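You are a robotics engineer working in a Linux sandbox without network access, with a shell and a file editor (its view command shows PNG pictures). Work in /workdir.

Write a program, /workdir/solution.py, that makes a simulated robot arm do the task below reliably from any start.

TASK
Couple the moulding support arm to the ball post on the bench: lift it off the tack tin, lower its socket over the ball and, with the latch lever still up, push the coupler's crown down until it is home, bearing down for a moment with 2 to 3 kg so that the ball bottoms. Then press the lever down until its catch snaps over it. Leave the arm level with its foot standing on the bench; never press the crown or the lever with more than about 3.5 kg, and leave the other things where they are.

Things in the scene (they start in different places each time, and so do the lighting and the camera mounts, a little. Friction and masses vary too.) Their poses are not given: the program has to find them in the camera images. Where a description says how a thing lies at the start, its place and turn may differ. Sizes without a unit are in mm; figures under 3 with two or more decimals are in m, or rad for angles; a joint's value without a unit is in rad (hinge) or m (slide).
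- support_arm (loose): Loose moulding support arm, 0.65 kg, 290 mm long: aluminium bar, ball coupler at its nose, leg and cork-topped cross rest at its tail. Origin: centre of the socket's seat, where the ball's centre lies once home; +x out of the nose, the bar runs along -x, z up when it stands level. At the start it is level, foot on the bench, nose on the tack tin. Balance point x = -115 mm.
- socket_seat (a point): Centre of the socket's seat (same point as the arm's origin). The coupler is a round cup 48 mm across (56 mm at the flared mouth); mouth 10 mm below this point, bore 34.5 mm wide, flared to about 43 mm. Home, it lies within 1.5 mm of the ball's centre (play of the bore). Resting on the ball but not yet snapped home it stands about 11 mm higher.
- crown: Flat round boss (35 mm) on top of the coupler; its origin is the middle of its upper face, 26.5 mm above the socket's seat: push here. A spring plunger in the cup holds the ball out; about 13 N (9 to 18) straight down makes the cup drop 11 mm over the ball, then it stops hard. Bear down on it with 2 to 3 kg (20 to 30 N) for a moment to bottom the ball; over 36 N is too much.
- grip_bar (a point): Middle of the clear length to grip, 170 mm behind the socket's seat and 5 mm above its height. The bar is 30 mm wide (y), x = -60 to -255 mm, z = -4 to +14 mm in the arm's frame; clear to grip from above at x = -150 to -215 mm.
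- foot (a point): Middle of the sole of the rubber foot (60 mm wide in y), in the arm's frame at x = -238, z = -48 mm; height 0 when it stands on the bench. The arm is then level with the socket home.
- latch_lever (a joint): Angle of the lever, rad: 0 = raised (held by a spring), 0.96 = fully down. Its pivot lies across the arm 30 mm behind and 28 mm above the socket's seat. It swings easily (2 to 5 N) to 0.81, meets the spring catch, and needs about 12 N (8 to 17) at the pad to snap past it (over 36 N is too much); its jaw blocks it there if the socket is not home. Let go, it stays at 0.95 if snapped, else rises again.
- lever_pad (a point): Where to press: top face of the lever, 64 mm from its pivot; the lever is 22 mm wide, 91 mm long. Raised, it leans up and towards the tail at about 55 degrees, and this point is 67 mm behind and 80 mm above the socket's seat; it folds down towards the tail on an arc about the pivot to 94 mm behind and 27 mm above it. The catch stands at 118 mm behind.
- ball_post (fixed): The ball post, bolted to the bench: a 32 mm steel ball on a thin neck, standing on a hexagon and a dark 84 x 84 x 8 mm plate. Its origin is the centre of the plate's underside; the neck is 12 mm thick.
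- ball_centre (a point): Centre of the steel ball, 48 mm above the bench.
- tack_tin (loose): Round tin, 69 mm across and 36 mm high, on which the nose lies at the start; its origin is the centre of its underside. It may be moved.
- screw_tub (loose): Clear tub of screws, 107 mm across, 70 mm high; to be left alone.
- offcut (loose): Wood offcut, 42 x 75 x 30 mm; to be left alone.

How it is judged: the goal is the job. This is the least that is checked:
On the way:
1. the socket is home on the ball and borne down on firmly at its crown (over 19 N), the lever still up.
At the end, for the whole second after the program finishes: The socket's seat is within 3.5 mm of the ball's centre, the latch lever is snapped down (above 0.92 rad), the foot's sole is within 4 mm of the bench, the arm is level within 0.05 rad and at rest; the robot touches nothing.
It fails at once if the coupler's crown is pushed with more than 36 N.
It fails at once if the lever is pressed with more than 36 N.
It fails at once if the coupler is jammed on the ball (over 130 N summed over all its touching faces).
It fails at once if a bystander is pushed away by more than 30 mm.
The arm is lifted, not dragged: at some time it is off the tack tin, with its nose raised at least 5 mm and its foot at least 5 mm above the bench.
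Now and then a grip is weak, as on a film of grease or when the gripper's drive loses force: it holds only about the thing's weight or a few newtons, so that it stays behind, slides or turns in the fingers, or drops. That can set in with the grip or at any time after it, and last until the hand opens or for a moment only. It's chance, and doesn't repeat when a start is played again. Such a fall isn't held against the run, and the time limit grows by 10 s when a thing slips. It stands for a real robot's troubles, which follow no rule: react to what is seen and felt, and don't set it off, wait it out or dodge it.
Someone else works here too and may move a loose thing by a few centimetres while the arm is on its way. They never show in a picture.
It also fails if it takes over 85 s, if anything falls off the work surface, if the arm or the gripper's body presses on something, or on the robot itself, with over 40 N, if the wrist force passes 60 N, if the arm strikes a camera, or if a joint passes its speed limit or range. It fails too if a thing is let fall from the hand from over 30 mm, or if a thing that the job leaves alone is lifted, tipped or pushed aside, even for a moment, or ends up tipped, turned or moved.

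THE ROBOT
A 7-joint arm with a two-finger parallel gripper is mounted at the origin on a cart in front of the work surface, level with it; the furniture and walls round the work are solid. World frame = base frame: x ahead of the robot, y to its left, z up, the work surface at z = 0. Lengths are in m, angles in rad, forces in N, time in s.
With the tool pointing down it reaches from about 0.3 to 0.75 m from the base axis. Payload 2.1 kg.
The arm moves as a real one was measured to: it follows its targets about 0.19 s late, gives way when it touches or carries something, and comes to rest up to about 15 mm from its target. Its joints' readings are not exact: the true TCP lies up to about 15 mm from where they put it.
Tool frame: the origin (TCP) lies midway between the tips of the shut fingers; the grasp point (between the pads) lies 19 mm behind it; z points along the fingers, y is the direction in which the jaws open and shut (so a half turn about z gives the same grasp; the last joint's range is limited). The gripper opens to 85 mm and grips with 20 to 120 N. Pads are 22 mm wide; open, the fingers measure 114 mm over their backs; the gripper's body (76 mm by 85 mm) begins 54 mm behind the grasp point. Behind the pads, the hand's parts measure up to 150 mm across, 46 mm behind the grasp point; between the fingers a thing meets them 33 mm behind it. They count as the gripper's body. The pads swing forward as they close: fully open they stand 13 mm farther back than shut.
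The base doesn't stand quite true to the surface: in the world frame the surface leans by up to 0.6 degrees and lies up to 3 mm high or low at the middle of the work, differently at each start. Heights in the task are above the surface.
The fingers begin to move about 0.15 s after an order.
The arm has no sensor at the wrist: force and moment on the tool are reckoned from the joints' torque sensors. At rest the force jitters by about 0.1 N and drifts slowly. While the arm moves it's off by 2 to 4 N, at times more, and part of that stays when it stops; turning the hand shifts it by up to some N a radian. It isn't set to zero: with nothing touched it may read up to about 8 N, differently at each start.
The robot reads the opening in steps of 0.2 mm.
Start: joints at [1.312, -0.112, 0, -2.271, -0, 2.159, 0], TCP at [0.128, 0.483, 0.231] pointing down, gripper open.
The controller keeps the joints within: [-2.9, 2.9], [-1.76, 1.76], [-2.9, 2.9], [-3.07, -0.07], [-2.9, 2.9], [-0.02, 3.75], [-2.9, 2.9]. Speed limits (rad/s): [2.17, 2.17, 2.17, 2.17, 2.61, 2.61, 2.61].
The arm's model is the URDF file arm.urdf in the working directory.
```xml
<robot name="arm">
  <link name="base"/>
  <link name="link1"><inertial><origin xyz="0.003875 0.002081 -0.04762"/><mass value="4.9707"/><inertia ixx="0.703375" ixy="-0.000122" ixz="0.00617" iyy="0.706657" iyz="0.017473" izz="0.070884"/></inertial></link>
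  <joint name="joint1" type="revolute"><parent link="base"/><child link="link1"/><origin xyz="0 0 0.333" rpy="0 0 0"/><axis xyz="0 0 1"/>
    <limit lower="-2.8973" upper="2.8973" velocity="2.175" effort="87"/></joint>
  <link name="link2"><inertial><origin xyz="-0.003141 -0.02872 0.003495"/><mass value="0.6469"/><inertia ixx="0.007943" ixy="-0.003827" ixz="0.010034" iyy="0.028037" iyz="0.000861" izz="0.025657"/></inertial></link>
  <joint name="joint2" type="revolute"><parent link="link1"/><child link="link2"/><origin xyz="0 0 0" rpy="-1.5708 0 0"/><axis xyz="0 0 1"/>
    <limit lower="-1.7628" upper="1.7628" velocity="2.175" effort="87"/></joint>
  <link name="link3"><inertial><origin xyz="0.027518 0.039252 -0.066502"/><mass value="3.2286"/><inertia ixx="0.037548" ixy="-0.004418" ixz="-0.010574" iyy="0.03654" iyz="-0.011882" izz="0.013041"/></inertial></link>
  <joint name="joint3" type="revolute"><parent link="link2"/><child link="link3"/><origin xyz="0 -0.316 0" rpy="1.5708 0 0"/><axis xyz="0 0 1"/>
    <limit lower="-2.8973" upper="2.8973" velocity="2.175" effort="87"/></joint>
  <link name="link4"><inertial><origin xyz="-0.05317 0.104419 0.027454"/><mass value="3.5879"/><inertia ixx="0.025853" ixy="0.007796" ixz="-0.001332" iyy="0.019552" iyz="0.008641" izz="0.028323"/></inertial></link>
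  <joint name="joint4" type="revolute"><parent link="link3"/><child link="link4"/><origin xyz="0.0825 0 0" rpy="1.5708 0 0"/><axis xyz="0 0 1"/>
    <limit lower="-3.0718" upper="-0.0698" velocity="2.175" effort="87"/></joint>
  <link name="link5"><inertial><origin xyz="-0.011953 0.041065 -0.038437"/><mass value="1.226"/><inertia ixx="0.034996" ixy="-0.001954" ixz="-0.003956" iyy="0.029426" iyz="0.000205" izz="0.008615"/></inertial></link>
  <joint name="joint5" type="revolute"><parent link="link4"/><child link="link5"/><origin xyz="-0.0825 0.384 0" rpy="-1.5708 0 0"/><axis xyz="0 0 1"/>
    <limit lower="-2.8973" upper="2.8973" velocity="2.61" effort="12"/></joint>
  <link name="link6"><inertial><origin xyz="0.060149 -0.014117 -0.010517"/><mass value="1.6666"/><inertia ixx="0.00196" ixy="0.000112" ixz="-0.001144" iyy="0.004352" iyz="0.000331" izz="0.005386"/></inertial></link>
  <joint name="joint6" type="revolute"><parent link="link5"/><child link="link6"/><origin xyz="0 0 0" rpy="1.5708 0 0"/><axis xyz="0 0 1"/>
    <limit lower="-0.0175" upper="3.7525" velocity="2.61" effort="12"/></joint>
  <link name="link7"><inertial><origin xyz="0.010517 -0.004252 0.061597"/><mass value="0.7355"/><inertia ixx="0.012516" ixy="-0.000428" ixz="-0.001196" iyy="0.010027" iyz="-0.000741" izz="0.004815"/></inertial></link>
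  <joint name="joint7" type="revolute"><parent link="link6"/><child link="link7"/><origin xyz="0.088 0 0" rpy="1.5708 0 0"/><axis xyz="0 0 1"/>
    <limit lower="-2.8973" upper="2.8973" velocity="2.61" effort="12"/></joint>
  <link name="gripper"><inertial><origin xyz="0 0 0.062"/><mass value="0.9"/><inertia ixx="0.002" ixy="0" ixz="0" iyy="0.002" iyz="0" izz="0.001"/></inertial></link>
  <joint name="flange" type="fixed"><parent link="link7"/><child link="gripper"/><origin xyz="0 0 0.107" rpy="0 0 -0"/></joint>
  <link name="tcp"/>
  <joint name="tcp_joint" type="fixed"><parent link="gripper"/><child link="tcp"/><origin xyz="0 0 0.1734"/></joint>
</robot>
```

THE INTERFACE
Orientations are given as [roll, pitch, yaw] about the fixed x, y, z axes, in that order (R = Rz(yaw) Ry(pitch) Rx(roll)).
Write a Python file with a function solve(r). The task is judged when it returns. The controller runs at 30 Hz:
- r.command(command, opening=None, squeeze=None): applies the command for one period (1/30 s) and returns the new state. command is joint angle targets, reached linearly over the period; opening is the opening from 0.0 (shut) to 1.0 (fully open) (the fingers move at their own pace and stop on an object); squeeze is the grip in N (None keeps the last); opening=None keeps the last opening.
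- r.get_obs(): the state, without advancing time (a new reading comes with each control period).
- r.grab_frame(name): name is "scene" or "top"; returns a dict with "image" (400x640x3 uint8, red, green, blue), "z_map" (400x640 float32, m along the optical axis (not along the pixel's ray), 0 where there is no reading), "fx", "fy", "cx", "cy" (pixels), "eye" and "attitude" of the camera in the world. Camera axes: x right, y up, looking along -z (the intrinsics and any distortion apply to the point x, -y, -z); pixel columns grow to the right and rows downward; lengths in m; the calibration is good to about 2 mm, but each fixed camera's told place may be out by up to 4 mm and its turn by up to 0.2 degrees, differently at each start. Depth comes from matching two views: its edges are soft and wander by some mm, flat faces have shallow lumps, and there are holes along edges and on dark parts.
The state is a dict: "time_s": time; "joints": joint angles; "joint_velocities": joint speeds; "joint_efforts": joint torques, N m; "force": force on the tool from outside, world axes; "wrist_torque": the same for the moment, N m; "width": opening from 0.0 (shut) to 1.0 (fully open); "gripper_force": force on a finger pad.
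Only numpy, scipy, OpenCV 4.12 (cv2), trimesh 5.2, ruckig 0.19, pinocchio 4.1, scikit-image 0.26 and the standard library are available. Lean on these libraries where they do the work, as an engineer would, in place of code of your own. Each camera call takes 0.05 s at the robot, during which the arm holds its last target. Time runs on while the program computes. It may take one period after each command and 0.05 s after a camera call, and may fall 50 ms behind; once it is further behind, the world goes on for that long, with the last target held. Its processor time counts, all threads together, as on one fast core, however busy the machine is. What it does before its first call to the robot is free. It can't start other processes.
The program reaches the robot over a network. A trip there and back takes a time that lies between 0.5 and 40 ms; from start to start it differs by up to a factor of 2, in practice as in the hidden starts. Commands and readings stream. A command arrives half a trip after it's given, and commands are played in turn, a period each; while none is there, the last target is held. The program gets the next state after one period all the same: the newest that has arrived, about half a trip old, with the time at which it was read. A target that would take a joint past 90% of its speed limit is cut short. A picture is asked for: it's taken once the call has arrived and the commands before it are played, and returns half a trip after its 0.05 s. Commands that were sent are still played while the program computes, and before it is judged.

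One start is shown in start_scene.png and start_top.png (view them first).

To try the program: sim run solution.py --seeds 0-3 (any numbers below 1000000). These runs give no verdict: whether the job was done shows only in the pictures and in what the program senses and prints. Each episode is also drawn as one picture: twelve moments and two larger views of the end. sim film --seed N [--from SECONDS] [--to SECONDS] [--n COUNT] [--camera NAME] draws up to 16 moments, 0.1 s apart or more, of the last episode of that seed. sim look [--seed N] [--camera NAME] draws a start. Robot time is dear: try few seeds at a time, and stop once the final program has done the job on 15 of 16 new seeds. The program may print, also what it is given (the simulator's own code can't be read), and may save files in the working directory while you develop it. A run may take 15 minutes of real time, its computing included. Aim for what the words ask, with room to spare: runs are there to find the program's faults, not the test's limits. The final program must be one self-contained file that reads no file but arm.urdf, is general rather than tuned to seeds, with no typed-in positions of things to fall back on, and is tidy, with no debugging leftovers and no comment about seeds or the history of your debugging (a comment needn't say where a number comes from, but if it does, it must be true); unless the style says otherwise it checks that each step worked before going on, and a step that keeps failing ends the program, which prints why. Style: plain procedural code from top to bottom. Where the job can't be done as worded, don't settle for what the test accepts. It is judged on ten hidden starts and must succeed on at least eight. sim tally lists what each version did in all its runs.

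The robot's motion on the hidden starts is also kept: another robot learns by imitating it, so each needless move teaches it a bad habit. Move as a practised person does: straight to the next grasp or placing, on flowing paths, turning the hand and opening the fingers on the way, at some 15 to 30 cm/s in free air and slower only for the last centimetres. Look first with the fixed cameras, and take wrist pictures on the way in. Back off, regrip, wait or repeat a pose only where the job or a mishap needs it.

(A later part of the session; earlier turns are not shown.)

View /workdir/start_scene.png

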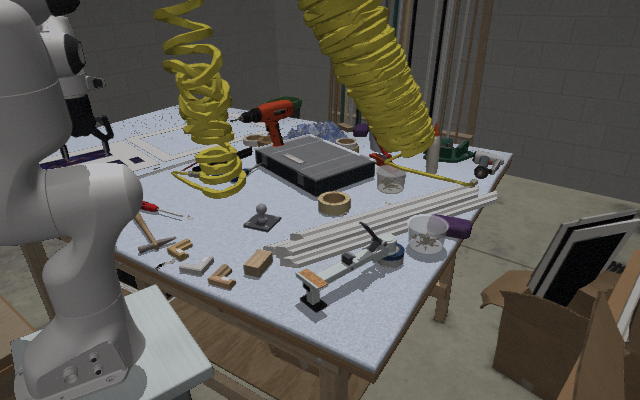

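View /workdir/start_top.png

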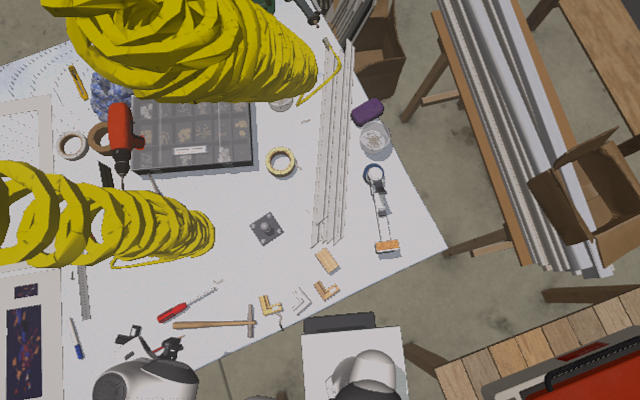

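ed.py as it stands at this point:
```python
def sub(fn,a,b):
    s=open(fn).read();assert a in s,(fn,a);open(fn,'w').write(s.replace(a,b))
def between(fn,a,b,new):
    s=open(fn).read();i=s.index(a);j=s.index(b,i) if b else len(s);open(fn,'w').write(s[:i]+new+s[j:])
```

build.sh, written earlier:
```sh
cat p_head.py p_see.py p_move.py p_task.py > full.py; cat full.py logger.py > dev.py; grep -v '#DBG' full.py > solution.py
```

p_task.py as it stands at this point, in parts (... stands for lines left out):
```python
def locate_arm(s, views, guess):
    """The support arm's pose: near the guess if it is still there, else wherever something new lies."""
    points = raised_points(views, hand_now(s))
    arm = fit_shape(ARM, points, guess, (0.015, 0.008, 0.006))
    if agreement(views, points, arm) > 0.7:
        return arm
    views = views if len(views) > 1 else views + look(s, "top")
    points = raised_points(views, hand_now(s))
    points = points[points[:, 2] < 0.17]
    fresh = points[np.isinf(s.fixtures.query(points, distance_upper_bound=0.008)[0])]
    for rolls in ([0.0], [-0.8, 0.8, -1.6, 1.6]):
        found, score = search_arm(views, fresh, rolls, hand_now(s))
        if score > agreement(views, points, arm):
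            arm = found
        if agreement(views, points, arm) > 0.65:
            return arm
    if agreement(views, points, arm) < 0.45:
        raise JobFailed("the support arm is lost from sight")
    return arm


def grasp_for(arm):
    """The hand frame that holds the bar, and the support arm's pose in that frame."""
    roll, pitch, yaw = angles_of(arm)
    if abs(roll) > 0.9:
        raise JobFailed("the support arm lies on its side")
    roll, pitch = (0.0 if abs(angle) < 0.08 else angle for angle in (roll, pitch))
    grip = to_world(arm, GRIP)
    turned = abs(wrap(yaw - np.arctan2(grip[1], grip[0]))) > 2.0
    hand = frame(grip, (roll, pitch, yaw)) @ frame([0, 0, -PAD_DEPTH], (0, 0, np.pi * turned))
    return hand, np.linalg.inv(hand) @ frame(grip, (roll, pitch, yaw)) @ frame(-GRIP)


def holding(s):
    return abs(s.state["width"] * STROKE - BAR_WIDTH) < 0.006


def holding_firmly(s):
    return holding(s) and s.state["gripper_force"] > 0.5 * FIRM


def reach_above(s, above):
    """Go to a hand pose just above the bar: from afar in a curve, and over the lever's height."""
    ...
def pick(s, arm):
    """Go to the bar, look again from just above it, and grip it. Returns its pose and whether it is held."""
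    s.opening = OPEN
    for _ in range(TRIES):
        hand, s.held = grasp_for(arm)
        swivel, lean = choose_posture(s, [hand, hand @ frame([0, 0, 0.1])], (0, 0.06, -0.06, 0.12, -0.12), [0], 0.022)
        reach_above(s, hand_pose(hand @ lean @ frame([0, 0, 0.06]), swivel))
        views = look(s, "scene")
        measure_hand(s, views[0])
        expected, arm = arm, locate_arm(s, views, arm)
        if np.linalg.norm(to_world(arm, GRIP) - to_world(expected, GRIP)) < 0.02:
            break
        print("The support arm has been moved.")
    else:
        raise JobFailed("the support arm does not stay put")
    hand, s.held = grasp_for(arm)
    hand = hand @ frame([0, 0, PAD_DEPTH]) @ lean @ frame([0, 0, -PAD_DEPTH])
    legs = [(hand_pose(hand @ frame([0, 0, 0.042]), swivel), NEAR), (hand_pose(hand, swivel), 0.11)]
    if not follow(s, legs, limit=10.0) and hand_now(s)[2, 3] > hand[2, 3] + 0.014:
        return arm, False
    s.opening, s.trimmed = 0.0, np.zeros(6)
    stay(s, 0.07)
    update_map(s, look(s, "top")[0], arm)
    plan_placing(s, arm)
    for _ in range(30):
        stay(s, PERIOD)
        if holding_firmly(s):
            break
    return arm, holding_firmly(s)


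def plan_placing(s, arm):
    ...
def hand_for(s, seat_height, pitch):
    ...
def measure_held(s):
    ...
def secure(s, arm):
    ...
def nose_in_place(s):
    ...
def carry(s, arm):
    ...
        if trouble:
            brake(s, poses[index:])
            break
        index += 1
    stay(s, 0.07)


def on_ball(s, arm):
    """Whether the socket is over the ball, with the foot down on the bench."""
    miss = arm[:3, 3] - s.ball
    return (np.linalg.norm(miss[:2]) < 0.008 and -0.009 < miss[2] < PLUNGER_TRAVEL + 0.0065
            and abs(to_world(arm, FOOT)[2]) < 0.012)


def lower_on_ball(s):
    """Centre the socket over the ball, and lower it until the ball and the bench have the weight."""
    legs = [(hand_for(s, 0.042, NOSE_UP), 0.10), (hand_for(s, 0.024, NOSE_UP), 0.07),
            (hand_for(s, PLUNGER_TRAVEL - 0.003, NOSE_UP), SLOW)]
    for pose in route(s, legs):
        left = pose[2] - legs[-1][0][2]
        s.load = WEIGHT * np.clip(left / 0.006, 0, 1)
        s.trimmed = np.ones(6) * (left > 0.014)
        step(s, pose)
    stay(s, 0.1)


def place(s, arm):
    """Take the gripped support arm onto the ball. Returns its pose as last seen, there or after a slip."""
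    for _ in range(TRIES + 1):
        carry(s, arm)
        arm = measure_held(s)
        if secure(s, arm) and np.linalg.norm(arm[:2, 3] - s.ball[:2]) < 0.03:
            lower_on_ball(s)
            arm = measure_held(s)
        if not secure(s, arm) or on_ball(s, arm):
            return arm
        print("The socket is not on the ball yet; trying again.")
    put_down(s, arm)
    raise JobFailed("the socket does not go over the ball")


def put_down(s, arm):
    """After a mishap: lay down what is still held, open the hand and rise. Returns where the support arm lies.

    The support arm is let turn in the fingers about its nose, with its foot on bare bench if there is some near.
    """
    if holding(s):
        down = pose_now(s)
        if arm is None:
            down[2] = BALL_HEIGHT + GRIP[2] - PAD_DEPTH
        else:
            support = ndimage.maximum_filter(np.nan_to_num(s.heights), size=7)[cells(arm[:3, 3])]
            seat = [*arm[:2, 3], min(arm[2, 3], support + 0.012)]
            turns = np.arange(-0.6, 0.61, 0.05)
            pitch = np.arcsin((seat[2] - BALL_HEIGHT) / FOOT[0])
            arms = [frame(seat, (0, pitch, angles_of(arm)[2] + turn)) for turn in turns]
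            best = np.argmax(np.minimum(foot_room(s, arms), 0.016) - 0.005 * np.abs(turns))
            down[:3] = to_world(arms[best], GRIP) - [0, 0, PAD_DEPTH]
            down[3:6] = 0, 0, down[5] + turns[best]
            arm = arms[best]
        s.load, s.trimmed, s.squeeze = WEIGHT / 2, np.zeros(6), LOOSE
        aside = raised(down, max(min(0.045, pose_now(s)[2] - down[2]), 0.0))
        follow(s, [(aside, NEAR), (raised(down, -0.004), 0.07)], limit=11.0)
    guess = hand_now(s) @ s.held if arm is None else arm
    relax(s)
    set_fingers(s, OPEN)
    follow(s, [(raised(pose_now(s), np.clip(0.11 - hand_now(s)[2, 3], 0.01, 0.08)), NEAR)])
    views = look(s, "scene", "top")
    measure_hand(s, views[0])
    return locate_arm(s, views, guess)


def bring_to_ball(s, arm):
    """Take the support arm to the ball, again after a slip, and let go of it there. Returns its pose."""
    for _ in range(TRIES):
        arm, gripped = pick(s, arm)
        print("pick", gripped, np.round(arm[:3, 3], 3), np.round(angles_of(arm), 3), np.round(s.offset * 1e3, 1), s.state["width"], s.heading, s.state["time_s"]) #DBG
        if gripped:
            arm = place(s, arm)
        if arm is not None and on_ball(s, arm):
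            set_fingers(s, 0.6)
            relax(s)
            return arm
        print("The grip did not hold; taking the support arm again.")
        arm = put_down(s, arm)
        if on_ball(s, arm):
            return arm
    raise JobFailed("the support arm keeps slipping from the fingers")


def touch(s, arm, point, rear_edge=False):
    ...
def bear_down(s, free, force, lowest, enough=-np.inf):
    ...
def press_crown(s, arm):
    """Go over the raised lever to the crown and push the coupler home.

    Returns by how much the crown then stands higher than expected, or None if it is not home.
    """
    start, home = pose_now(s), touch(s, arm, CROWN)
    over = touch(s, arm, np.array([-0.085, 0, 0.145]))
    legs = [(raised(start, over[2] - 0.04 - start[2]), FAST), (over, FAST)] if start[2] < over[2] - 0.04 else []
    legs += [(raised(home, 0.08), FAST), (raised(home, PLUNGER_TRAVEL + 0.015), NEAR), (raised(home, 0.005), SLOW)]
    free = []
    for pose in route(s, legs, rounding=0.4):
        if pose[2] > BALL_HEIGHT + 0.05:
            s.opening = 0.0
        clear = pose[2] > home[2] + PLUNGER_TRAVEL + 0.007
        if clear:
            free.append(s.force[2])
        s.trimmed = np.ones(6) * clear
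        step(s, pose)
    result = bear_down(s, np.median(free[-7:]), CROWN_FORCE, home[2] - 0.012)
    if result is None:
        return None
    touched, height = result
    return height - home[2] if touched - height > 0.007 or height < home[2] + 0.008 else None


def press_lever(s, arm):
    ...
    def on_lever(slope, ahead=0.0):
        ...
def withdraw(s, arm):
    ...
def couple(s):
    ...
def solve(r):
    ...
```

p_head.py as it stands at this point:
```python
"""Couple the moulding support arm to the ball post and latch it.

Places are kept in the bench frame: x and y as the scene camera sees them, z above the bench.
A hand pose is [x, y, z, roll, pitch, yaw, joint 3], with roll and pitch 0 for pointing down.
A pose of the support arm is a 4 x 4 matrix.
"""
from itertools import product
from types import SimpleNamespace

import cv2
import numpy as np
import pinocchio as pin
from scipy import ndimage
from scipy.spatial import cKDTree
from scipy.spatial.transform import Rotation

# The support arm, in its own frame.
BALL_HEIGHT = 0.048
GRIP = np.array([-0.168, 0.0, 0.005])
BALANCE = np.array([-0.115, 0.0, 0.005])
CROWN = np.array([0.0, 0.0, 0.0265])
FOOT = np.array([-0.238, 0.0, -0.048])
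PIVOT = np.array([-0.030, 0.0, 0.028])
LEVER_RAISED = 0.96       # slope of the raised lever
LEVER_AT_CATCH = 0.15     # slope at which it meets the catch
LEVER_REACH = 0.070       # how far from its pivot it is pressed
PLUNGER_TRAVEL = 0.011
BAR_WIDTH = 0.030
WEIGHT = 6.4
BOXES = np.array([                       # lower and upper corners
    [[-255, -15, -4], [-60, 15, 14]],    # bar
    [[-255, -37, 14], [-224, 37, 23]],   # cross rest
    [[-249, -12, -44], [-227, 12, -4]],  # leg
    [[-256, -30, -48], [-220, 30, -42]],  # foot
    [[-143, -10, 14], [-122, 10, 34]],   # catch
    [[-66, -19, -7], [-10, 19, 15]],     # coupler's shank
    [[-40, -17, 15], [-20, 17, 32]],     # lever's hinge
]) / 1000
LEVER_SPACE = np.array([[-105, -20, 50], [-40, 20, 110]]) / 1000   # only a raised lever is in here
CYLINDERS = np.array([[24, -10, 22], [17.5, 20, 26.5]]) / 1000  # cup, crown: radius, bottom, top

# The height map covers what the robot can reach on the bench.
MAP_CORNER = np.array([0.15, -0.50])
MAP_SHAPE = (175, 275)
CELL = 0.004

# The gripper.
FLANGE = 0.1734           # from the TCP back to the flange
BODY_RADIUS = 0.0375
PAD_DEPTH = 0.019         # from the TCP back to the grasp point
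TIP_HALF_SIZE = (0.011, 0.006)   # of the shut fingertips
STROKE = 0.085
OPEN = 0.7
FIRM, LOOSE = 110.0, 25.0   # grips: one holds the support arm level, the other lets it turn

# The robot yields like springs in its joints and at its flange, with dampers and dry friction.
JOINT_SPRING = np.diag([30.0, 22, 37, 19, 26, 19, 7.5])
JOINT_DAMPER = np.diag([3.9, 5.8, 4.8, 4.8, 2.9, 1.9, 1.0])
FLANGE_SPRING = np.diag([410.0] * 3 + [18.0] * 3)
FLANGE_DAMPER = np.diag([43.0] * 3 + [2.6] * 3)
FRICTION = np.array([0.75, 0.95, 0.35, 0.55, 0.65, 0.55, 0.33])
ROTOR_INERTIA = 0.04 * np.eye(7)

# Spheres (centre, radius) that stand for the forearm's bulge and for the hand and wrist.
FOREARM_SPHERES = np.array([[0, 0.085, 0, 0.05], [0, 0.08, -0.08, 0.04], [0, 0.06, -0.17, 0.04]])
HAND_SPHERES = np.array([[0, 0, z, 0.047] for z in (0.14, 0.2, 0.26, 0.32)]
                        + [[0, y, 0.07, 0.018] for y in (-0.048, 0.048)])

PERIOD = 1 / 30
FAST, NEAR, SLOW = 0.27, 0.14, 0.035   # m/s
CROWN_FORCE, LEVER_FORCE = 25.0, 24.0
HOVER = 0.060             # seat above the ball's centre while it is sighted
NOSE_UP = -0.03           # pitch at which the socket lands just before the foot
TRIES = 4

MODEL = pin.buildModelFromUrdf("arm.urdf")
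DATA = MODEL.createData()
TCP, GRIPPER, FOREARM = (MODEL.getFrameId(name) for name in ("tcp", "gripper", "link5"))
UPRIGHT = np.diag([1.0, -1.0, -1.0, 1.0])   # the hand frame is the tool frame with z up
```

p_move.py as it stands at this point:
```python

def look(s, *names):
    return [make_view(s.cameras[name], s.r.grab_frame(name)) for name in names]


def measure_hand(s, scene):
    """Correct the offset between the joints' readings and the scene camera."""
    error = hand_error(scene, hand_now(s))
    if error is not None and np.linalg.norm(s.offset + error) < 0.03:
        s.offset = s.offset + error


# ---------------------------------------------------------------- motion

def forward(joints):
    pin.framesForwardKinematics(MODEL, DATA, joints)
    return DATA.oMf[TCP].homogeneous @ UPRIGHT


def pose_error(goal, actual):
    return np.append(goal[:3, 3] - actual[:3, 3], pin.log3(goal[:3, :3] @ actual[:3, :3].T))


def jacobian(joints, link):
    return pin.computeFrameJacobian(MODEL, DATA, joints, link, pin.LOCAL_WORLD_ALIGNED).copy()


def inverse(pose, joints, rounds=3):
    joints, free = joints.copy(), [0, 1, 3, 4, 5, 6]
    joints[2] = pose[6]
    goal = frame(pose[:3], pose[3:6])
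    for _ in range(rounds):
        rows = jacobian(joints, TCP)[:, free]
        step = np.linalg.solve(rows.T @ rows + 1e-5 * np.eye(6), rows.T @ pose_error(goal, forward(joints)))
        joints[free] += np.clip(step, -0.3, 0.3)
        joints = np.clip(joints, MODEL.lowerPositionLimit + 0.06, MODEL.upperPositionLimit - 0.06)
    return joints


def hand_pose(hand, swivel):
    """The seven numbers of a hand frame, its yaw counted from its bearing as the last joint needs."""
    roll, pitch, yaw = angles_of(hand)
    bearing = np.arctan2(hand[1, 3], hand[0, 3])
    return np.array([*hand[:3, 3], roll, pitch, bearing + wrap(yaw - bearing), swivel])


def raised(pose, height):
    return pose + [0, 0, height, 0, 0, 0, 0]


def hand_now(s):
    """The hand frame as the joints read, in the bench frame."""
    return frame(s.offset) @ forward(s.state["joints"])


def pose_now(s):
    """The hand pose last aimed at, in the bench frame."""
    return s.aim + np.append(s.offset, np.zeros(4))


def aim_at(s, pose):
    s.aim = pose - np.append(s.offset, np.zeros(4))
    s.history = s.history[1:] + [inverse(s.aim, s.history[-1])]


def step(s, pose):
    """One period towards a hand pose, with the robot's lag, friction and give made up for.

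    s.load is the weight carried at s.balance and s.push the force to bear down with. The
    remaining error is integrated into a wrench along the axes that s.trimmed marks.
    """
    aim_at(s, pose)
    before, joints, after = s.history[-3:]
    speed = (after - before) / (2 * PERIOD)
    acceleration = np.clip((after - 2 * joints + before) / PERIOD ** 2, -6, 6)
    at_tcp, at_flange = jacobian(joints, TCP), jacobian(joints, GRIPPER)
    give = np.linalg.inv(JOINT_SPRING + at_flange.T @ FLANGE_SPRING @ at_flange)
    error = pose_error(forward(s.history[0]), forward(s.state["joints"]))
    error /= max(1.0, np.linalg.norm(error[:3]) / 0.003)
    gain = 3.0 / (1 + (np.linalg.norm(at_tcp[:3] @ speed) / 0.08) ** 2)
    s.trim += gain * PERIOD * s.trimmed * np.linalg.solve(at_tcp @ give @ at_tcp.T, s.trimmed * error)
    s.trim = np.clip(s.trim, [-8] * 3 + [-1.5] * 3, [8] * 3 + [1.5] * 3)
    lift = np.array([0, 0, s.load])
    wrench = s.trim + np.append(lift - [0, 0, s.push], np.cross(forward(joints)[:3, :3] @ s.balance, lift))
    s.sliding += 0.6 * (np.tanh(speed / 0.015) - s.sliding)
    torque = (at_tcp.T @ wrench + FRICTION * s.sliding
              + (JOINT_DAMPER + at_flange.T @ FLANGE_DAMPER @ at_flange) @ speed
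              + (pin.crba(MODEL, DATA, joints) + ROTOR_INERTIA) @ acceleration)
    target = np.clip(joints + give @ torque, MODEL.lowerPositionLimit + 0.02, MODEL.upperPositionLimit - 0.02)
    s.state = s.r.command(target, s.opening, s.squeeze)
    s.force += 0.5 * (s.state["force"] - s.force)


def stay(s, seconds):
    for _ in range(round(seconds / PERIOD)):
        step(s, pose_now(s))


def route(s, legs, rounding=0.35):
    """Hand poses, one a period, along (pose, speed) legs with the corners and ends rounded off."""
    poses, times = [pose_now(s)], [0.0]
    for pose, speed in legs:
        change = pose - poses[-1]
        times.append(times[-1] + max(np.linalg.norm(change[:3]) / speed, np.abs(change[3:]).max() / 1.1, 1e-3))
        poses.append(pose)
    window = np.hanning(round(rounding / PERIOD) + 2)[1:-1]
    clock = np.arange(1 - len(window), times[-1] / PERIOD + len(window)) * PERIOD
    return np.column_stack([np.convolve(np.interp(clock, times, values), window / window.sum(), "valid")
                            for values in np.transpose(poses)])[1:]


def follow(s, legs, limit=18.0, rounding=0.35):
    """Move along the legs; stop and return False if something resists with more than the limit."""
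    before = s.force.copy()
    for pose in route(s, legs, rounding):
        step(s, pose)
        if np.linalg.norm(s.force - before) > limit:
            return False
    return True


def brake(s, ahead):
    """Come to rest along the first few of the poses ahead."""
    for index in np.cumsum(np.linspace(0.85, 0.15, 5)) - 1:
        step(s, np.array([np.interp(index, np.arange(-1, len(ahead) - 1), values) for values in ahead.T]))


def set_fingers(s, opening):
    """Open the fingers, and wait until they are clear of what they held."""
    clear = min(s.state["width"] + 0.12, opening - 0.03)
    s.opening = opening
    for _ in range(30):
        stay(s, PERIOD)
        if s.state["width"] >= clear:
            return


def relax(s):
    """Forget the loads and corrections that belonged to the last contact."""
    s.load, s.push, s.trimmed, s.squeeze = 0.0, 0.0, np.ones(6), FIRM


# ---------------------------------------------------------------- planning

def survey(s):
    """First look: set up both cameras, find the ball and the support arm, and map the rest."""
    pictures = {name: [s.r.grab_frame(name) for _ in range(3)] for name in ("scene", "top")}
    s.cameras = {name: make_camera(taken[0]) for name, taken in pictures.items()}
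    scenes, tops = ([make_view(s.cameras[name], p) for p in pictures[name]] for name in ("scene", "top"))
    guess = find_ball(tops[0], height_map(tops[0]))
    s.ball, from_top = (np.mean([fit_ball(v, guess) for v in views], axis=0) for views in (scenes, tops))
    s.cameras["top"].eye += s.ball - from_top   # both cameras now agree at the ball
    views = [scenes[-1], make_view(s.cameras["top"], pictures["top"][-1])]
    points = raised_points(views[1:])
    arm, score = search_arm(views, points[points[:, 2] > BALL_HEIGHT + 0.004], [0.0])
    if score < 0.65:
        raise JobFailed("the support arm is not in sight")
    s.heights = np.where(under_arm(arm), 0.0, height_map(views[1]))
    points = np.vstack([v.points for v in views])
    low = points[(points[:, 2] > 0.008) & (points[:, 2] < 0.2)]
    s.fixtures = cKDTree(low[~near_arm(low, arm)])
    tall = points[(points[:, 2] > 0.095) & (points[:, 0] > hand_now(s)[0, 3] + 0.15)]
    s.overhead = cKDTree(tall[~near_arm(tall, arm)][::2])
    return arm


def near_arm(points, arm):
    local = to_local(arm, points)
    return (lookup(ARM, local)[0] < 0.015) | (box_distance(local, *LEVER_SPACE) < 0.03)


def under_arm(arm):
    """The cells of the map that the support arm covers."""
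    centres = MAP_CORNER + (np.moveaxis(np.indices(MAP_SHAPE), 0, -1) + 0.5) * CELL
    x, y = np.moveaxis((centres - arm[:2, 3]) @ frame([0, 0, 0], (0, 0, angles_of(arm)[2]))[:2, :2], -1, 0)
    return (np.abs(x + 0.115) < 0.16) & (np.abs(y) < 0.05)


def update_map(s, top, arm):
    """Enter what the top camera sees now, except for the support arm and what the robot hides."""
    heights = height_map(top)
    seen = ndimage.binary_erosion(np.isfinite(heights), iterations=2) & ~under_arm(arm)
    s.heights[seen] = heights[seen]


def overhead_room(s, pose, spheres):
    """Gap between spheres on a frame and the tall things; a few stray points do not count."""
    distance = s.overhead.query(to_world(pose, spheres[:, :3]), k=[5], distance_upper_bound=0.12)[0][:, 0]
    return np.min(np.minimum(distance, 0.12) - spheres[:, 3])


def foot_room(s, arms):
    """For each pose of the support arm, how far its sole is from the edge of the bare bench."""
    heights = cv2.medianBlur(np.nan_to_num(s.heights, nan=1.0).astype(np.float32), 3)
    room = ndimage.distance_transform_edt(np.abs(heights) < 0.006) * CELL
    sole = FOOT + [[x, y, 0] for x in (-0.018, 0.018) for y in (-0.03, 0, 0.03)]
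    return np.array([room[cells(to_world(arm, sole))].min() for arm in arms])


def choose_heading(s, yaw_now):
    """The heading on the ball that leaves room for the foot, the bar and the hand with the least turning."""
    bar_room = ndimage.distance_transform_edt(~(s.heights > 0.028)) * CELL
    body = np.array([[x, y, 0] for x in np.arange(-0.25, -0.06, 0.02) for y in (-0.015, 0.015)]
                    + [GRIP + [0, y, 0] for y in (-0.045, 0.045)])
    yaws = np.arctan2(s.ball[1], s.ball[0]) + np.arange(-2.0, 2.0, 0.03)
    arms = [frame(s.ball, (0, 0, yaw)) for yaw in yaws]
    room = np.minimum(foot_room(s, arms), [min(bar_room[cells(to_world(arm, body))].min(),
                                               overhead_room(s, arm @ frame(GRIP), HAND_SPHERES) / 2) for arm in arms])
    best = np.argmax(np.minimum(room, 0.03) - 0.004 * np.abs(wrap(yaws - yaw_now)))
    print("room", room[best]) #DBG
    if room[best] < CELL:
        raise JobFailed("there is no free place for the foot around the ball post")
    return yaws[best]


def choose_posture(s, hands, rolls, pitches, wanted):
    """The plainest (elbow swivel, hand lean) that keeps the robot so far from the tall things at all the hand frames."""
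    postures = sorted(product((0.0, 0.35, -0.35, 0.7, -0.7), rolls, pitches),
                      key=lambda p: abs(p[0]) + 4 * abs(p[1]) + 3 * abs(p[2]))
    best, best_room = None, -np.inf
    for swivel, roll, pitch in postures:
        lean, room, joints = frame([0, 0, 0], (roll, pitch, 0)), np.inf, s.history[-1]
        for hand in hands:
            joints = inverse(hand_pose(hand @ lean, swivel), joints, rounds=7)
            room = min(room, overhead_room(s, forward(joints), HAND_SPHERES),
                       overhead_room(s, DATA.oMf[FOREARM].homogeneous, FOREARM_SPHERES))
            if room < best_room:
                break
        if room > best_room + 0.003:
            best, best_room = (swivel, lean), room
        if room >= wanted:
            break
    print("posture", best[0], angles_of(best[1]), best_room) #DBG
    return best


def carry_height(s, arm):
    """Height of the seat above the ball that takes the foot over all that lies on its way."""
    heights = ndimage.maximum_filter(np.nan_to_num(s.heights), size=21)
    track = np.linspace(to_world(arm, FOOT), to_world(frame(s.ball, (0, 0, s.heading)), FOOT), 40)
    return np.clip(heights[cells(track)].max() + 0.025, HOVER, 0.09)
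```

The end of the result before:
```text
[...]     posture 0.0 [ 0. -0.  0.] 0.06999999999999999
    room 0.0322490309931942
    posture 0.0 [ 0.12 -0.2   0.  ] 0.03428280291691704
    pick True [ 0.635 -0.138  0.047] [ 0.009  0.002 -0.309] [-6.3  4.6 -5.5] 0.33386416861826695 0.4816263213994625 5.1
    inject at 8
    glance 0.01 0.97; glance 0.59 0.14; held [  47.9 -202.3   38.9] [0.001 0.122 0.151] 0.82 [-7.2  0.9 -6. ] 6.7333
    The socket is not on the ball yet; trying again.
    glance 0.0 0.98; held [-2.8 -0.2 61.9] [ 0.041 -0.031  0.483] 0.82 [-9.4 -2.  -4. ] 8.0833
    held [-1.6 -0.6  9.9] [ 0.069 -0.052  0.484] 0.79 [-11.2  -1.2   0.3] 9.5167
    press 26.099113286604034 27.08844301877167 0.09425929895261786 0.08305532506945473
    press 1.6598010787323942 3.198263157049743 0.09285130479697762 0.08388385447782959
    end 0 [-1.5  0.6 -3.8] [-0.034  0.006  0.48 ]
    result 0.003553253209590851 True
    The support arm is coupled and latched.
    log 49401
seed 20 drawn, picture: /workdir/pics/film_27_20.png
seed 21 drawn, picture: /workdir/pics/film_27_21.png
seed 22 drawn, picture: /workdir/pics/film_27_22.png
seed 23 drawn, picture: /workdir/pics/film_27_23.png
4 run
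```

```bash
cd /workdir; python - <<'E'
from ed import *
between('p_task.py','def on_ball','def lower_on_ball','''def on_ball(s, arm, slack=0.015):
    """Whether the socket is over the ball, with the foot down on the bench."""
    miss = arm[:3, 3] - s.ball
    return (np.linalg.norm(miss[:2]) < slack and -0.010 < miss[2] < PLUNGER_TRAVEL + 0.0065
            and abs(to_world(arm, FOOT)[2]) < 0.012)


''')
sub('p_task.py','or on_ball(s, arm):\n            return arm\n        print("The socket is not','or on_ball(s, arm, slack=0.008):\n            return arm\n        print("The socket is not')
sub('p_task.py',"start, home = pose_now(s), touch(s, arm, CROWN)","start, home = pose_now(s), touch(s, arm, CROWN + [0, 0, DROOP])")
sub('p_task.py',"PLUNGER_TRAVEL + 0.015), NEAR), (raised(home, 0.005), SLOW)","PLUNGER_TRAVEL + 0.013), NEAR), (raised(home, 0.003), SLOW)")
sub('p_task.py',"return height - home[2] if touched - height > 0.007 or height < home[2] + 0.008","return height - home[2] + DROOP if touched - height > 0.007 or height < home[2] + 0.005")
sub('p_task.py',"home[2] - 0.012)","home[2] - 0.015)")
sub('p_head.py',"PERIOD =","DROOP = 0.004             # reaching out from the bar to the crown, the hand sinks more than the joints tell\nPERIOD =")
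E
sh build.sh
cat > inj.py <<'E'

_step=step
def step(s,pose):
    import sys
    if sys._getframe(1).f_code.co_name=='carry' and not hasattr(s,'n'):
        s.n=0;k=int(abs(s.ball[0])*1e4);s.n0=[22,30,38,45][k%4];s.len=[4,6][k//4%2];print('inject at',s.n0,s.len)
    if hasattr(s,'n'):
        s.n+=1
        if s.n==s.n0: s.opening=.37
        if s.n==s.n0+s.len and s.opening==.37: s.opening=0.
    _step(s,pose)
E
cat full.py inj.py logger.py > devinj.py; sim run devinj.py --seeds 24-27
```

```text
seed 24: ran (22.52 s, 0.18 s of it while the program computed)
  peaks (forces smoothed over 0.04 s; joint_speed as a share of its limit): {'wrist_N': 25.99, 'joint_speed': 0.49}
  printed:
    start [ 0.579 -0.127  0.048] [0.618 0.33  0.048] [-0.056 -0.013  0.287] 0.4917
    posture 0.0 [ 0. -0.  0.] 0.06999999999999999
    room 0.03577708763999664
    posture 0.0 [ 0. -0.  0.] 0.06999999999999999
    pick True [0.618 0.328 0.045] [0.019 0.009 0.288] [-11.1   1.   -6. ] 0.33386416861826695 -0.2367339235048579 4.1583
    inject at 38 4
    glance 0.0 1.0; glance 0.1 0.89; The grip did not hold; taking the support arm again.
    posture 0.0 [ 0. -0.  0.] 0.06999999999999999
    room 0.016
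    posture 0.0 [ 0. -0.  0.] 0.06999999999999999
    pick True [0.607 0.107 0.013] [-0.028  0.154 -0.011] [-8.8  2.6 -4.3] 0.33386416861826695 0.723266076495143 9.0333
    glance 0.03 0.96; glance 0.06 0.86; glance 0.05 0.59; held [-3.  18.2 65.5] [-0.005 -0.046  0.762] 0.81 [-6.3  9.   0.4] 11.525
    held [ 2.5  1.1 12.3] [ 0.022 -0.047  0.764] 0.82 [-5.4  9.4  1.4] 13.025
    press 26.180395362448593 25.499678278307293 0.0901499088260931 0.08009724548123077
    press 4.257410686256339 7.11877762629368 0.0886788457408448 0.08154116737873564
    end 0 [ 3.6  0.8 -0.9] [0.022 0.008 0.754]
    result 0.0060208404974423195 True
    The support arm is coupled and latched.
    log 48931
seed 25: ran (24.17 s, 0.19 s of it while the program computed)
  peaks (forces smoothed over 0.04 s; joint_speed as a share of its limit): {'wrist_N': 25.56, 'joint_speed': 0.39}
  printed:
    start [0.566 0.314 0.048] [ 0.646 -0.147  0.05 ] [ 0.015 -0.007 -0.017] 0.5
    posture 0.0 [ 0. -0.  0.] 0.06999999999999999
    room 0.030878842345702123
    posture 0.0 [ 0.12 -0.    0.  ] 0.03540627348440997
    pick True [ 0.646 -0.148  0.049] [ 0.007 -0.006 -0.027] [-4.2  5.2 -2.5] 0.33386416861826695 0.006808904225863555 5.3667
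    inject at 22 6
    glance 0.01 0.94; The grip did not hold; taking the support arm again.
    posture 0.0 [ 0. -0.  0.] 0.06999999999999999
    room 0.030878842345702123
    posture 0.0 [ 0.12 -0.    0.  ] 0.03540627348438405
    pick True [ 0.652 -0.084  0.013] [-0.004  0.155 -0.108] [-4.8  4.6 -3.6] 0.33386416861826695 0.006808904225863555 10.2917
    glance 0.0 0.91; glance 0.0 0.95; glance 0.0 0.99; held [-1.5 -2.6 71.4] [-0.025 -0.033  0.016] 0.83 [-4.6  0.6 -4.1] 13.0167
    held [ 2.  -1.3  9.3] [ 0.026 -0.04   0.018] 0.83 [-6.6 -0.1 -2.6] 14.55
    press 26.38945001865282 26.410012708692133 0.08723414096318614 0.0772596326321021
    press 4.114994296978654 7.160109192904142 0.0876945151724257 0.07836807149141654
    end 0 [ 1.2 -3.  -1.9] [-0.023  0.001  0.011]
    result 0.002232221633429673 True
    The support arm is coupled and latched.
    log 47117
seed 26: ran (11.28 s, 0.27 s of it while the program computed)
  peaks (forces smoothed over 0.04 s; joint_speed as a share of its limit): {'wrist_N': 8.38, 'joint_speed': 0.32}
  printed:
    start [0.573 0.295 0.047] [ 0.615 -0.125  0.048] [-0.022 -0.004  0.311] 0.475
    posture 0.0 [ 0. -0.  0.] 0.06999999999999999
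    room 0.0365
    posture 0.35 [ 0. -0.  0.] 0.04684894645351252
    pick True [ 0.615 -0.126  0.048] [-0.028 -0.003  0.308] [-6.2 10.2 -2.5] 0.3315456674473068 0.3058011957742022 5.4417
    inject at 45 6
    glance 0.0 0.85; glance 0.0 0.94; The grip did not hold; taking the support arm again.
    Stopped: the support arm lies on its side
    log 56562
seed 27: ran (13.07 s, 0.23 s of it while the program computed)
  peaks (forces smoothed over 0.04 s; joint_speed as a share of its limit): {'wrist_N': 9.74, 'joint_speed': 0.38}
  printed:
    start [ 0.558 -0.151  0.05 ] [0.6   0.206 0.047] [-0.036  0.003 -0.176] 0.4583
    posture 0.0 [ 0. -0.  0.] 0.06999999999999999
    room 0.031240998703626618
    posture 0.0 [ 0. -0.  0.] 0.06999999999999999
    pick True [0.599 0.206 0.047] [-0.017  0.003 -0.18 ] [-3.4  9.  -3.5] 0.33386416861826695 -0.493777973571239 4.125
    inject at 38 4
    glance 0.01 0.98; glance 0.02 0.98; The grip did not hold; taking the support arm again.
    posture 0.0 [ 0. -0.  0.] 0.06999999999999999
    room 0.025612496949731396
    posture 0.0 [ 0. -0.  0.] 0.06999999999999999
    pick False [ 0.557 -0.076  0.021] [-0.146  0.08  -0.049] [-3.1  9.8 -1.9] 0.19243559718969555 -0.493777973571239 10.4667
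    The grip did not hold; taking the support arm again.
    Stopped: the support arm lies on its side
    log 37596
seed 24 drawn, picture: /workdir/pics/film_31_24.png
seed 25 drawn, picture: /workdir/pics/film_31_25.png
seed 26 drawn, picture: /workdir/pics/film_31_26.png
seed 27 drawn, picture: /workdir/pics/film_31_27.png
4 run
```

```bash
cd /workdir; sim film --seed 26 --from 6.8 --to 9.5 --n 12; sim film --seed 27 --from 5.3 --to 12 --n 16
```

View /workdir/pics/film_31_26.png

View /workdir/pics/film_31_27.png

```text
picture: /workdir/pics/part_0_26.png
picture: /workdir/pics/part_1_27.png
```

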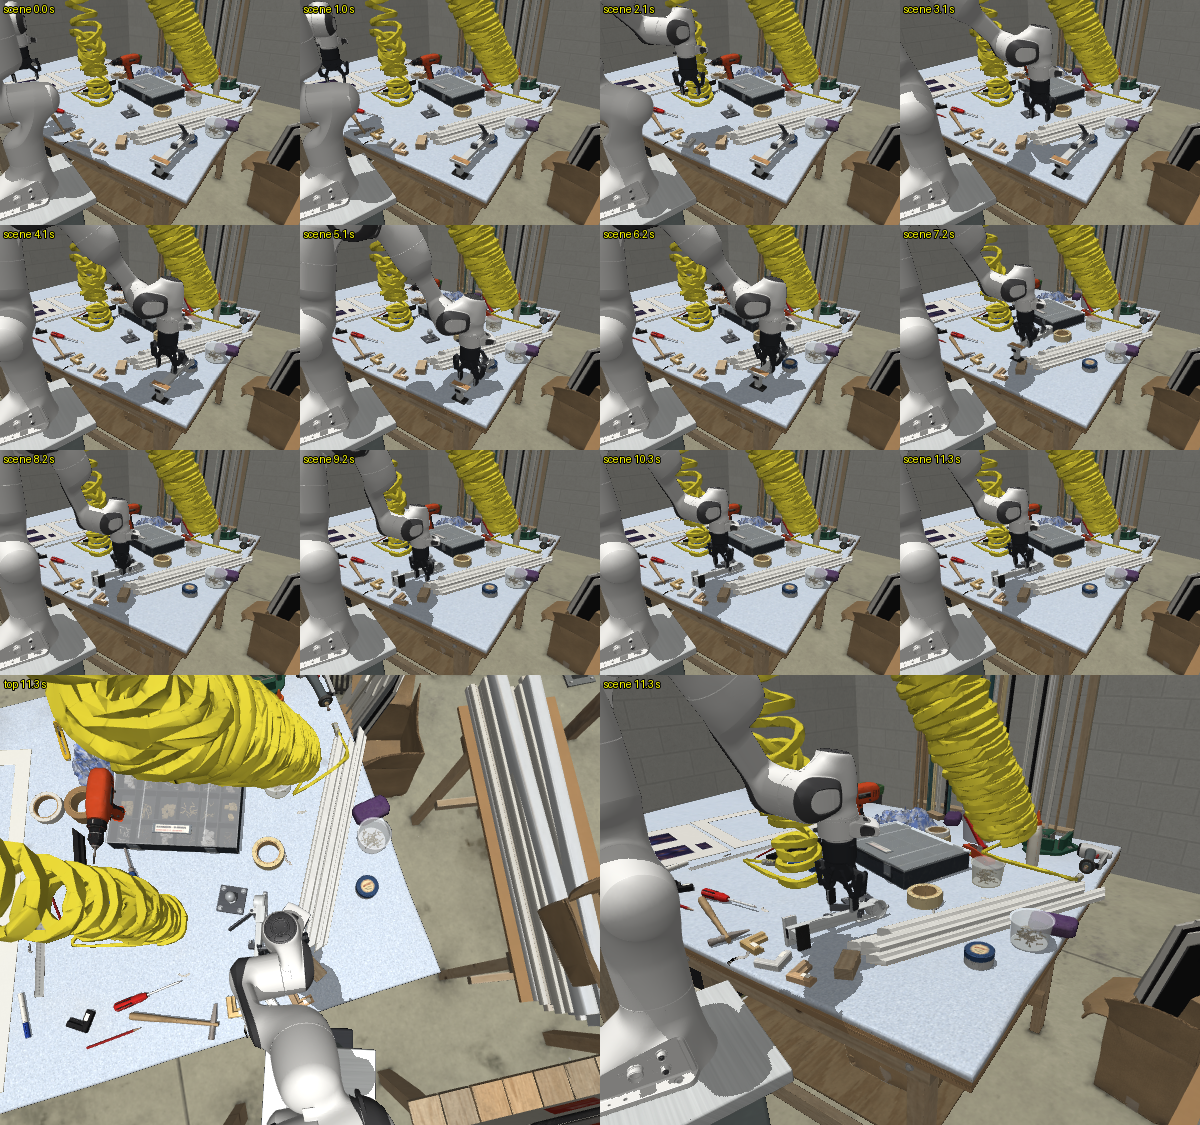

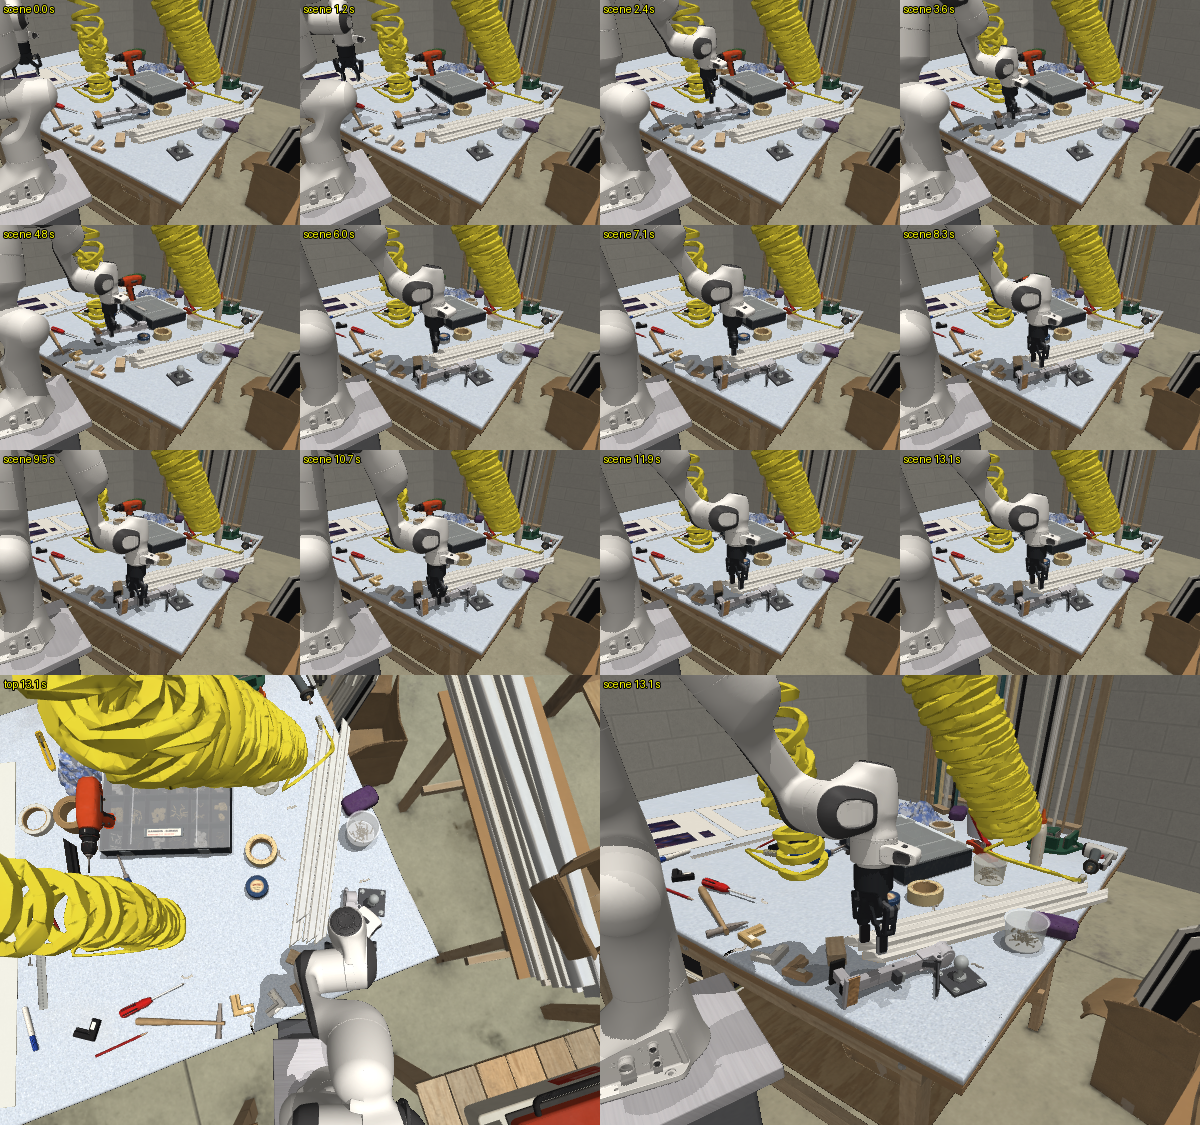

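```bash
cd /workdir; python - <<'E'
from ed import *
sub('p_head.py','BAR_WIDTH = 0.030','BAR_WIDTH, BAR_THICKNESS = 0.030, 0.018')
sub('p_move.py','''    return [make_view(s.cameras[name], s.r.grab_frame(name)) for name in names]''','''    pictures = [s.r.grab_frame(name) for name in names]
    s.state = s.r.get_obs()
    return [make_view(s.cameras[name], picture) for name, picture in zip(names, pictures)]''')
between('p_move.py','def follow','def brake','''def follow(s, legs, limit=18.0, rounding=0.35, as_long_as=None):
    """Move along the legs. Stops and returns False if something resists beyond the limit, or the condition fails."""
    before = s.force.copy()
    for pose in route(s, legs, rounding):
        step(s, pose)
        if np.linalg.norm(s.force - before) > limit or (as_long_as and not as_long_as(s)):
            return False
    return True


''')
between('p_move.py','def overhead_room','def foot_room','''def room_from(things, pose, spheres):
    """Gap between spheres on a frame and a tree of points, of which a few strays do not count."""
    centres = to_world(pose, spheres[:, :3])
    distance = things.query(centres, k=[5], distance_upper_bound=0.12)[0][:, 0]
    return np.min(np.minimum(distance, 0.12) - spheres[:, 3])


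def robot_room(things, joints):
    """Gap between the robot's hand and forearm and a tree of points."""
    hand = forward(joints)
    return min(room_from(things, hand, HAND_SPHERES), room_from(things, DATA.oMf[FOREARM].homogeneous, FOREARM_SPHERES))


''')
sub('p_move.py','overhead_room(s, arm @','room_from(s.overhead, arm @')
sub('p_move.py','''            room = min(room, overhead_room(s, forward(joints), HAND_SPHERES),
                       overhead_room(s, DATA.oMf[FOREARM].homogeneous, FOREARM_SPHERES))''','''            room = min(room, robot_room(s.overhead, joints))''')
sub('p_move.py','def carry_height','''def choose_righting_place(s, arm):
    """A near, clear place to set the support arm down tilted a little, held from the side as it is."""
    side, yaw = np.sign(angles_of(s.held)[0]), angles_of(arm)[2]
    along_bar = np.array([[x, 0, 0, 0.03] for x in np.arange(-0.24, 0.01, 0.03)])
    moves = list(product((0, -0.04, 0.04, 0.08), np.arange(-0.18, 0.19, 0.03), (0, -0.3, 0.3)))
    places = [frame(to_world(arm, GRIP) * [1, 1, 0] + [x, y, 0.05], (side * 0.42, 0.15, yaw + turn)) @ frame(-GRIP)
              for x, y, turn in moves]
    best, best_score = None, -np.inf
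    for move, place, room in zip(moves, places, foot_room(s, places)):
        room = min(room, room_from(s.fixtures, place, along_bar))
        if room > 0.008:
            joints = inverse(hand_pose(place @ np.linalg.inv(s.held), 0.0), s.history[-1], rounds=12)
            room = min(room, robot_room(s.fixtures, joints), robot_room(s.overhead, joints))
            score = min(room, 0.02) - 0.03 * np.hypot(*move[:2]) - 0.003 * abs(move[2])
            if room > 0.004 and score > best_score:
                best, best_score = place, score
    print("righting", best_score, best is not None and best[:3, 3]) #DBG
    return best


def carry_height''')
between('p_task.py','def grasp_for','def holding_firmly','''def on_its_side(arm):
    return abs(angles_of(arm)[0]) > 0.85


def grasp_for(arm):
    """The hand frame that holds the bar from above, and the support arm's pose in that frame."""
    roll, pitch, yaw = angles_of(arm)
    if abs(roll) > 2.3:
        raise JobFailed("the support arm lies upside down")
    quarter = np.sign(roll) * np.pi / 2 * on_its_side(arm)
    roll, pitch = (0.0 if abs(angle) < 0.08 else angle for angle in (roll - quarter, pitch))
    grip = frame(to_world(arm, GRIP), (roll, pitch, yaw))
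    turned = abs(wrap(yaw - np.arctan2(grip[1, 3], grip[0, 3]))) > 2.0
    hand = grip @ frame([0, 0, -0.012 if quarter else -PAD_DEPTH], (0, 0, np.pi * turned))
    return hand, np.linalg.inv(hand) @ grip @ frame([0, 0, 0], (quarter, 0, 0)) @ frame(-GRIP)


def holding(s):
    return abs(s.state["width"] * STROKE - (BAR_THICKNESS if on_its_side(s.held) else BAR_WIDTH)) < 0.006


''')
sub('p_task.py','''    for rolls in ([0.0], [-0.8, 0.8, -1.6, 1.6]):''','''    for rolls in ([0.0], [-1.6, 1.6, -0.7, 0.7]):''')
sub('p_task.py','''        if agreement(views, points, arm) > 0.65:
            return arm
''','''        if agreement(views, points, arm) > 0.78:
            return arm
''')
sub('p_task.py','''    if agreement(views, points, arm) > 0.7:
        return arm
    views =''','''    if agreement(views, points, arm) > 0.7 and np.linalg.norm(pose_error(arm, guess)[3:]) < 0.2:
        return arm
    views =''')
sub('p_task.py','''    if agreement(views, points, arm) < 0.45:''','''    print("located", agreement(views, points, arm), np.round(arm[:3, 3], 3), np.round(angles_of(arm), 2)) #DBG
    if agreement(views, points, arm) < 0.45:''')
sub('p_task.py','''        if np.linalg.norm(to_world(arm, GRIP) - to_world(expected, GRIP)) < 0.02:
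            break
        print("The support arm has been moved.")''','''        if np.linalg.norm(to_world(arm, GRIP) - to_world(expected, GRIP)) < 0.025:
            break
        print("The support arm is not where it was.")''')
sub('p_task.py','''            if arm is None:''','''            if arm is None:''') if False else None
sub('p_task.py','''    if holding(s):
        down = pose_now(s)
        if arm is None:''','''    if holding(s):
        down = pose_now(s)
        if arm is None or on_its_side(arm):''')
sub('p_task.py',"0.07)], limit=11.0)","0.07)], limit=11.0, as_long_as=holding)")
sub('p_task.py','''def bring_to_ball''','''def stand_up(s, arm):
    """Roll the gripped, toppled support arm past its tipping point and let it settle. Returns where it lies."""
    place = choose_righting_place(s, arm)
    if place is None:
        put_down(s, arm)
        raise JobFailed("the support arm lies on its side, with no room to stand it up")
    hand = place @ np.linalg.inv(s.held)
    down = hand_pose(hand, 0.0)
    s.load, s.balance, s.trimmed = WEIGHT, to_world(s.held, BALANCE), np.ones(6)
    if follow(s, [(raised(pose_now(s), 0.08), NEAR), (raised(down, 0.07), 0.2), (raised(down, 0.01), NEAR)],
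              as_long_as=holding):
        s.load, s.trimmed = WEIGHT / 2, np.zeros(6)
        follow(s, [(raised(down, -0.004), SLOW)], limit=10.0)
        s.load = 0.0
        set_fingers(s, 0.55)
    elif holding(s):
        raise JobFailed("the robot ran into something while standing the support arm up")
    relax(s)
    back = hand_now(s) @ frame([0, 0, 0.06])
    upright = frame([*back[:2, 3], 0.19], (0, 0, angles_of(back)[2]))
    follow(s, [(hand_pose(back, 0.0), 0.1), (hand_pose(upright, 0.0), FAST)])
    return locate_arm(s, look(s, "scene", "top"), place)


def bring_to_ball''')
sub('p_task.py','''        if gripped:
            arm = place(s, arm)''','''        if gripped and on_its_side(arm):
            print("The support arm lies on its side; standing it up.")
            arm = stand_up(s, arm)
            continue
        if gripped:
            arm = place(s, arm)''')
sub('p_task.py','''    for _ in range(TRIES):
        arm, gripped''','''    for _ in range(TRIES + 1):
        arm, gripped''')
s=open('p_task.py').read()
i=s.index('def stand_up');j=s.index('def bring_to_ball')
s=s[:i]+s[i:j].replace('place = choose','spot = choose').replace('if place is','if spot is').replace('hand = place @ np.linalg.inv(s.held)\n    down = hand_pose(hand, 0.0)','down = hand_pose(spot @ np.linalg.inv(s.held), 0.0)').replace(', place)',', spot)')+s[j:]
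open('p_task.py','w').write(s)
sub('p_move.py','side, yaw = np.sign(angles_of(s.held)[0]), angles_of(arm)[2]','side, yaw = np.sign(angles_of(arm)[0]), angles_of(arm)[2]')
E
sh build.sh; cat full.py inj.py logger.py > devinj.py; sim run devinj.py --seeds 26-27
```

```text
seed 26: ran (14.54 s, 0.5 s of it while the program computed)
  peaks (forces smoothed over 0.04 s; joint_speed as a share of its limit): {'wrist_N': 8.38, 'joint_speed': 0.58}
  printed:
    start [0.573 0.295 0.047] [ 0.615 -0.125  0.048] [-0.022 -0.004  0.311] 0.4333
    posture 0.0 [ 0. -0.  0.] 0.06999999999999999
    room 0.036000000000000004
    posture 0.35 [ 0. -0.  0.] 0.04684894645351259
    pick True [ 0.613 -0.123  0.048] [ 0.002 -0.001  0.328] [-5.7 10.3 -1. ] 0.3315456674473068 0.27580119577420215 5.4
    inject at 45 6
    glance 0.02 0.91; glance 0.0 0.97; The grip did not hold; taking the support arm again.
    located 0.694592692742554 [0.349 0.198 0.031] [ 0.15 -0.01  3.07]
    posture 0.0 [ 0. -0.  0.] 0.06999999999999999
    located 0.6198898938204028 [0.349 0.197 0.032] [-1.52 -0.02  3.08]
    room 0.02262641518665038
    posture 0.35 [ 0. -0.  0.] 0.04684894645351258
    pick True [0.349 0.197 0.032] [-1.524 -0.017  3.081] [-11.    9.2  -2.6] 0.2689461358313817 -0.20419880422579828 11.5833
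    The support arm lies on its side; standing it up.
    righting -inf False
    located 0.6495026694870483 [0.354 0.192 0.034] [-1.52 -0.03  3.09]
    Stopped: the support arm lies on its side, with no room to stand it up
    log 56562
seed 27: ran (30.6 s, 0.53 s of it while the program computed)
  peaks (forces smoothed over 0.04 s; joint_speed as a share of its limit): {'wrist_N': 25.06, 'joint_speed': 0.78}
  printed:
    start [ 0.558 -0.151  0.05 ] [0.6   0.206 0.047] [-0.036  0.003 -0.176] 0.475
    posture 0.0 [ 0. -0.  0.] 0.06999999999999999
    room 0.031240998703626618
    posture 0.0 [ 0. -0.  0.] 0.06999999999999999
    pick True [0.599 0.206 0.047] [-0.008  0.001 -0.177] [-4.5  8.5 -3.5] 0.33386416861826695 -0.493777973571239 4.1417
    inject at 38 4
    glance 0.0 1.0; glance 0.0 0.98; The grip did not hold; taking the support arm again.
    posture 0.0 [ 0. -0.  0.] 0.06999999999999999
    room 0.031240998703626618
    posture 0.0 [ 0. -0.  0.] 0.06999999999999999
    pick True [ 0.564 -0.077  0.026] [ 1.674  0.054 -0.039] [-3.5 11.1  2.8] 0.19939110070257607 -0.493777973571239 10.0083
    The support arm lies on its side; standing it up.
    righting 0.007305266807797946 [ 0.59288442 -0.24820563  0.02038021]
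    posture 0.0 [ 0. -0.  0.] 0.06999999999999999
    room 0.01697056274847714
    posture 0.0 [ 0. -0.  0.] 0.06999999999999999
    pick True [ 0.598 -0.243  0.015] [ 0.007  0.148 -0.424] [-0.5 11.9 -1.1] 0.33386416861826695 -0.46377797357123896 18.025
    glance 0.05 0.93; held [-4.4  2.2 54.7] [-0.018 -0.019 -0.463] 0.88 [-1.3 10.7 -0.7] 19.7417
    held [-0.5 -0.9  7.9] [ 0.006 -0.041 -0.461] 0.87 [-1.6 10.4  1.8] 21.1417
    press 26.484227949178702 25.31064074332395 0.09213341223137443 0.08201675162311599
    press 1.947417159555111 12.074924435651788 0.09002053325574537 0.08342840954389895
    end 0 [-0.4 -0.4 -2.4] [ 0.013 -0.002 -0.458]
    result 0.00547424873530648 True
    The support arm is coupled and latched.
    log 37596
seed 26 drawn, picture: /workdir/pics/film_33_26.png
seed 27 drawn, picture: /workdir/pics/film_33_27.png
2 run
```

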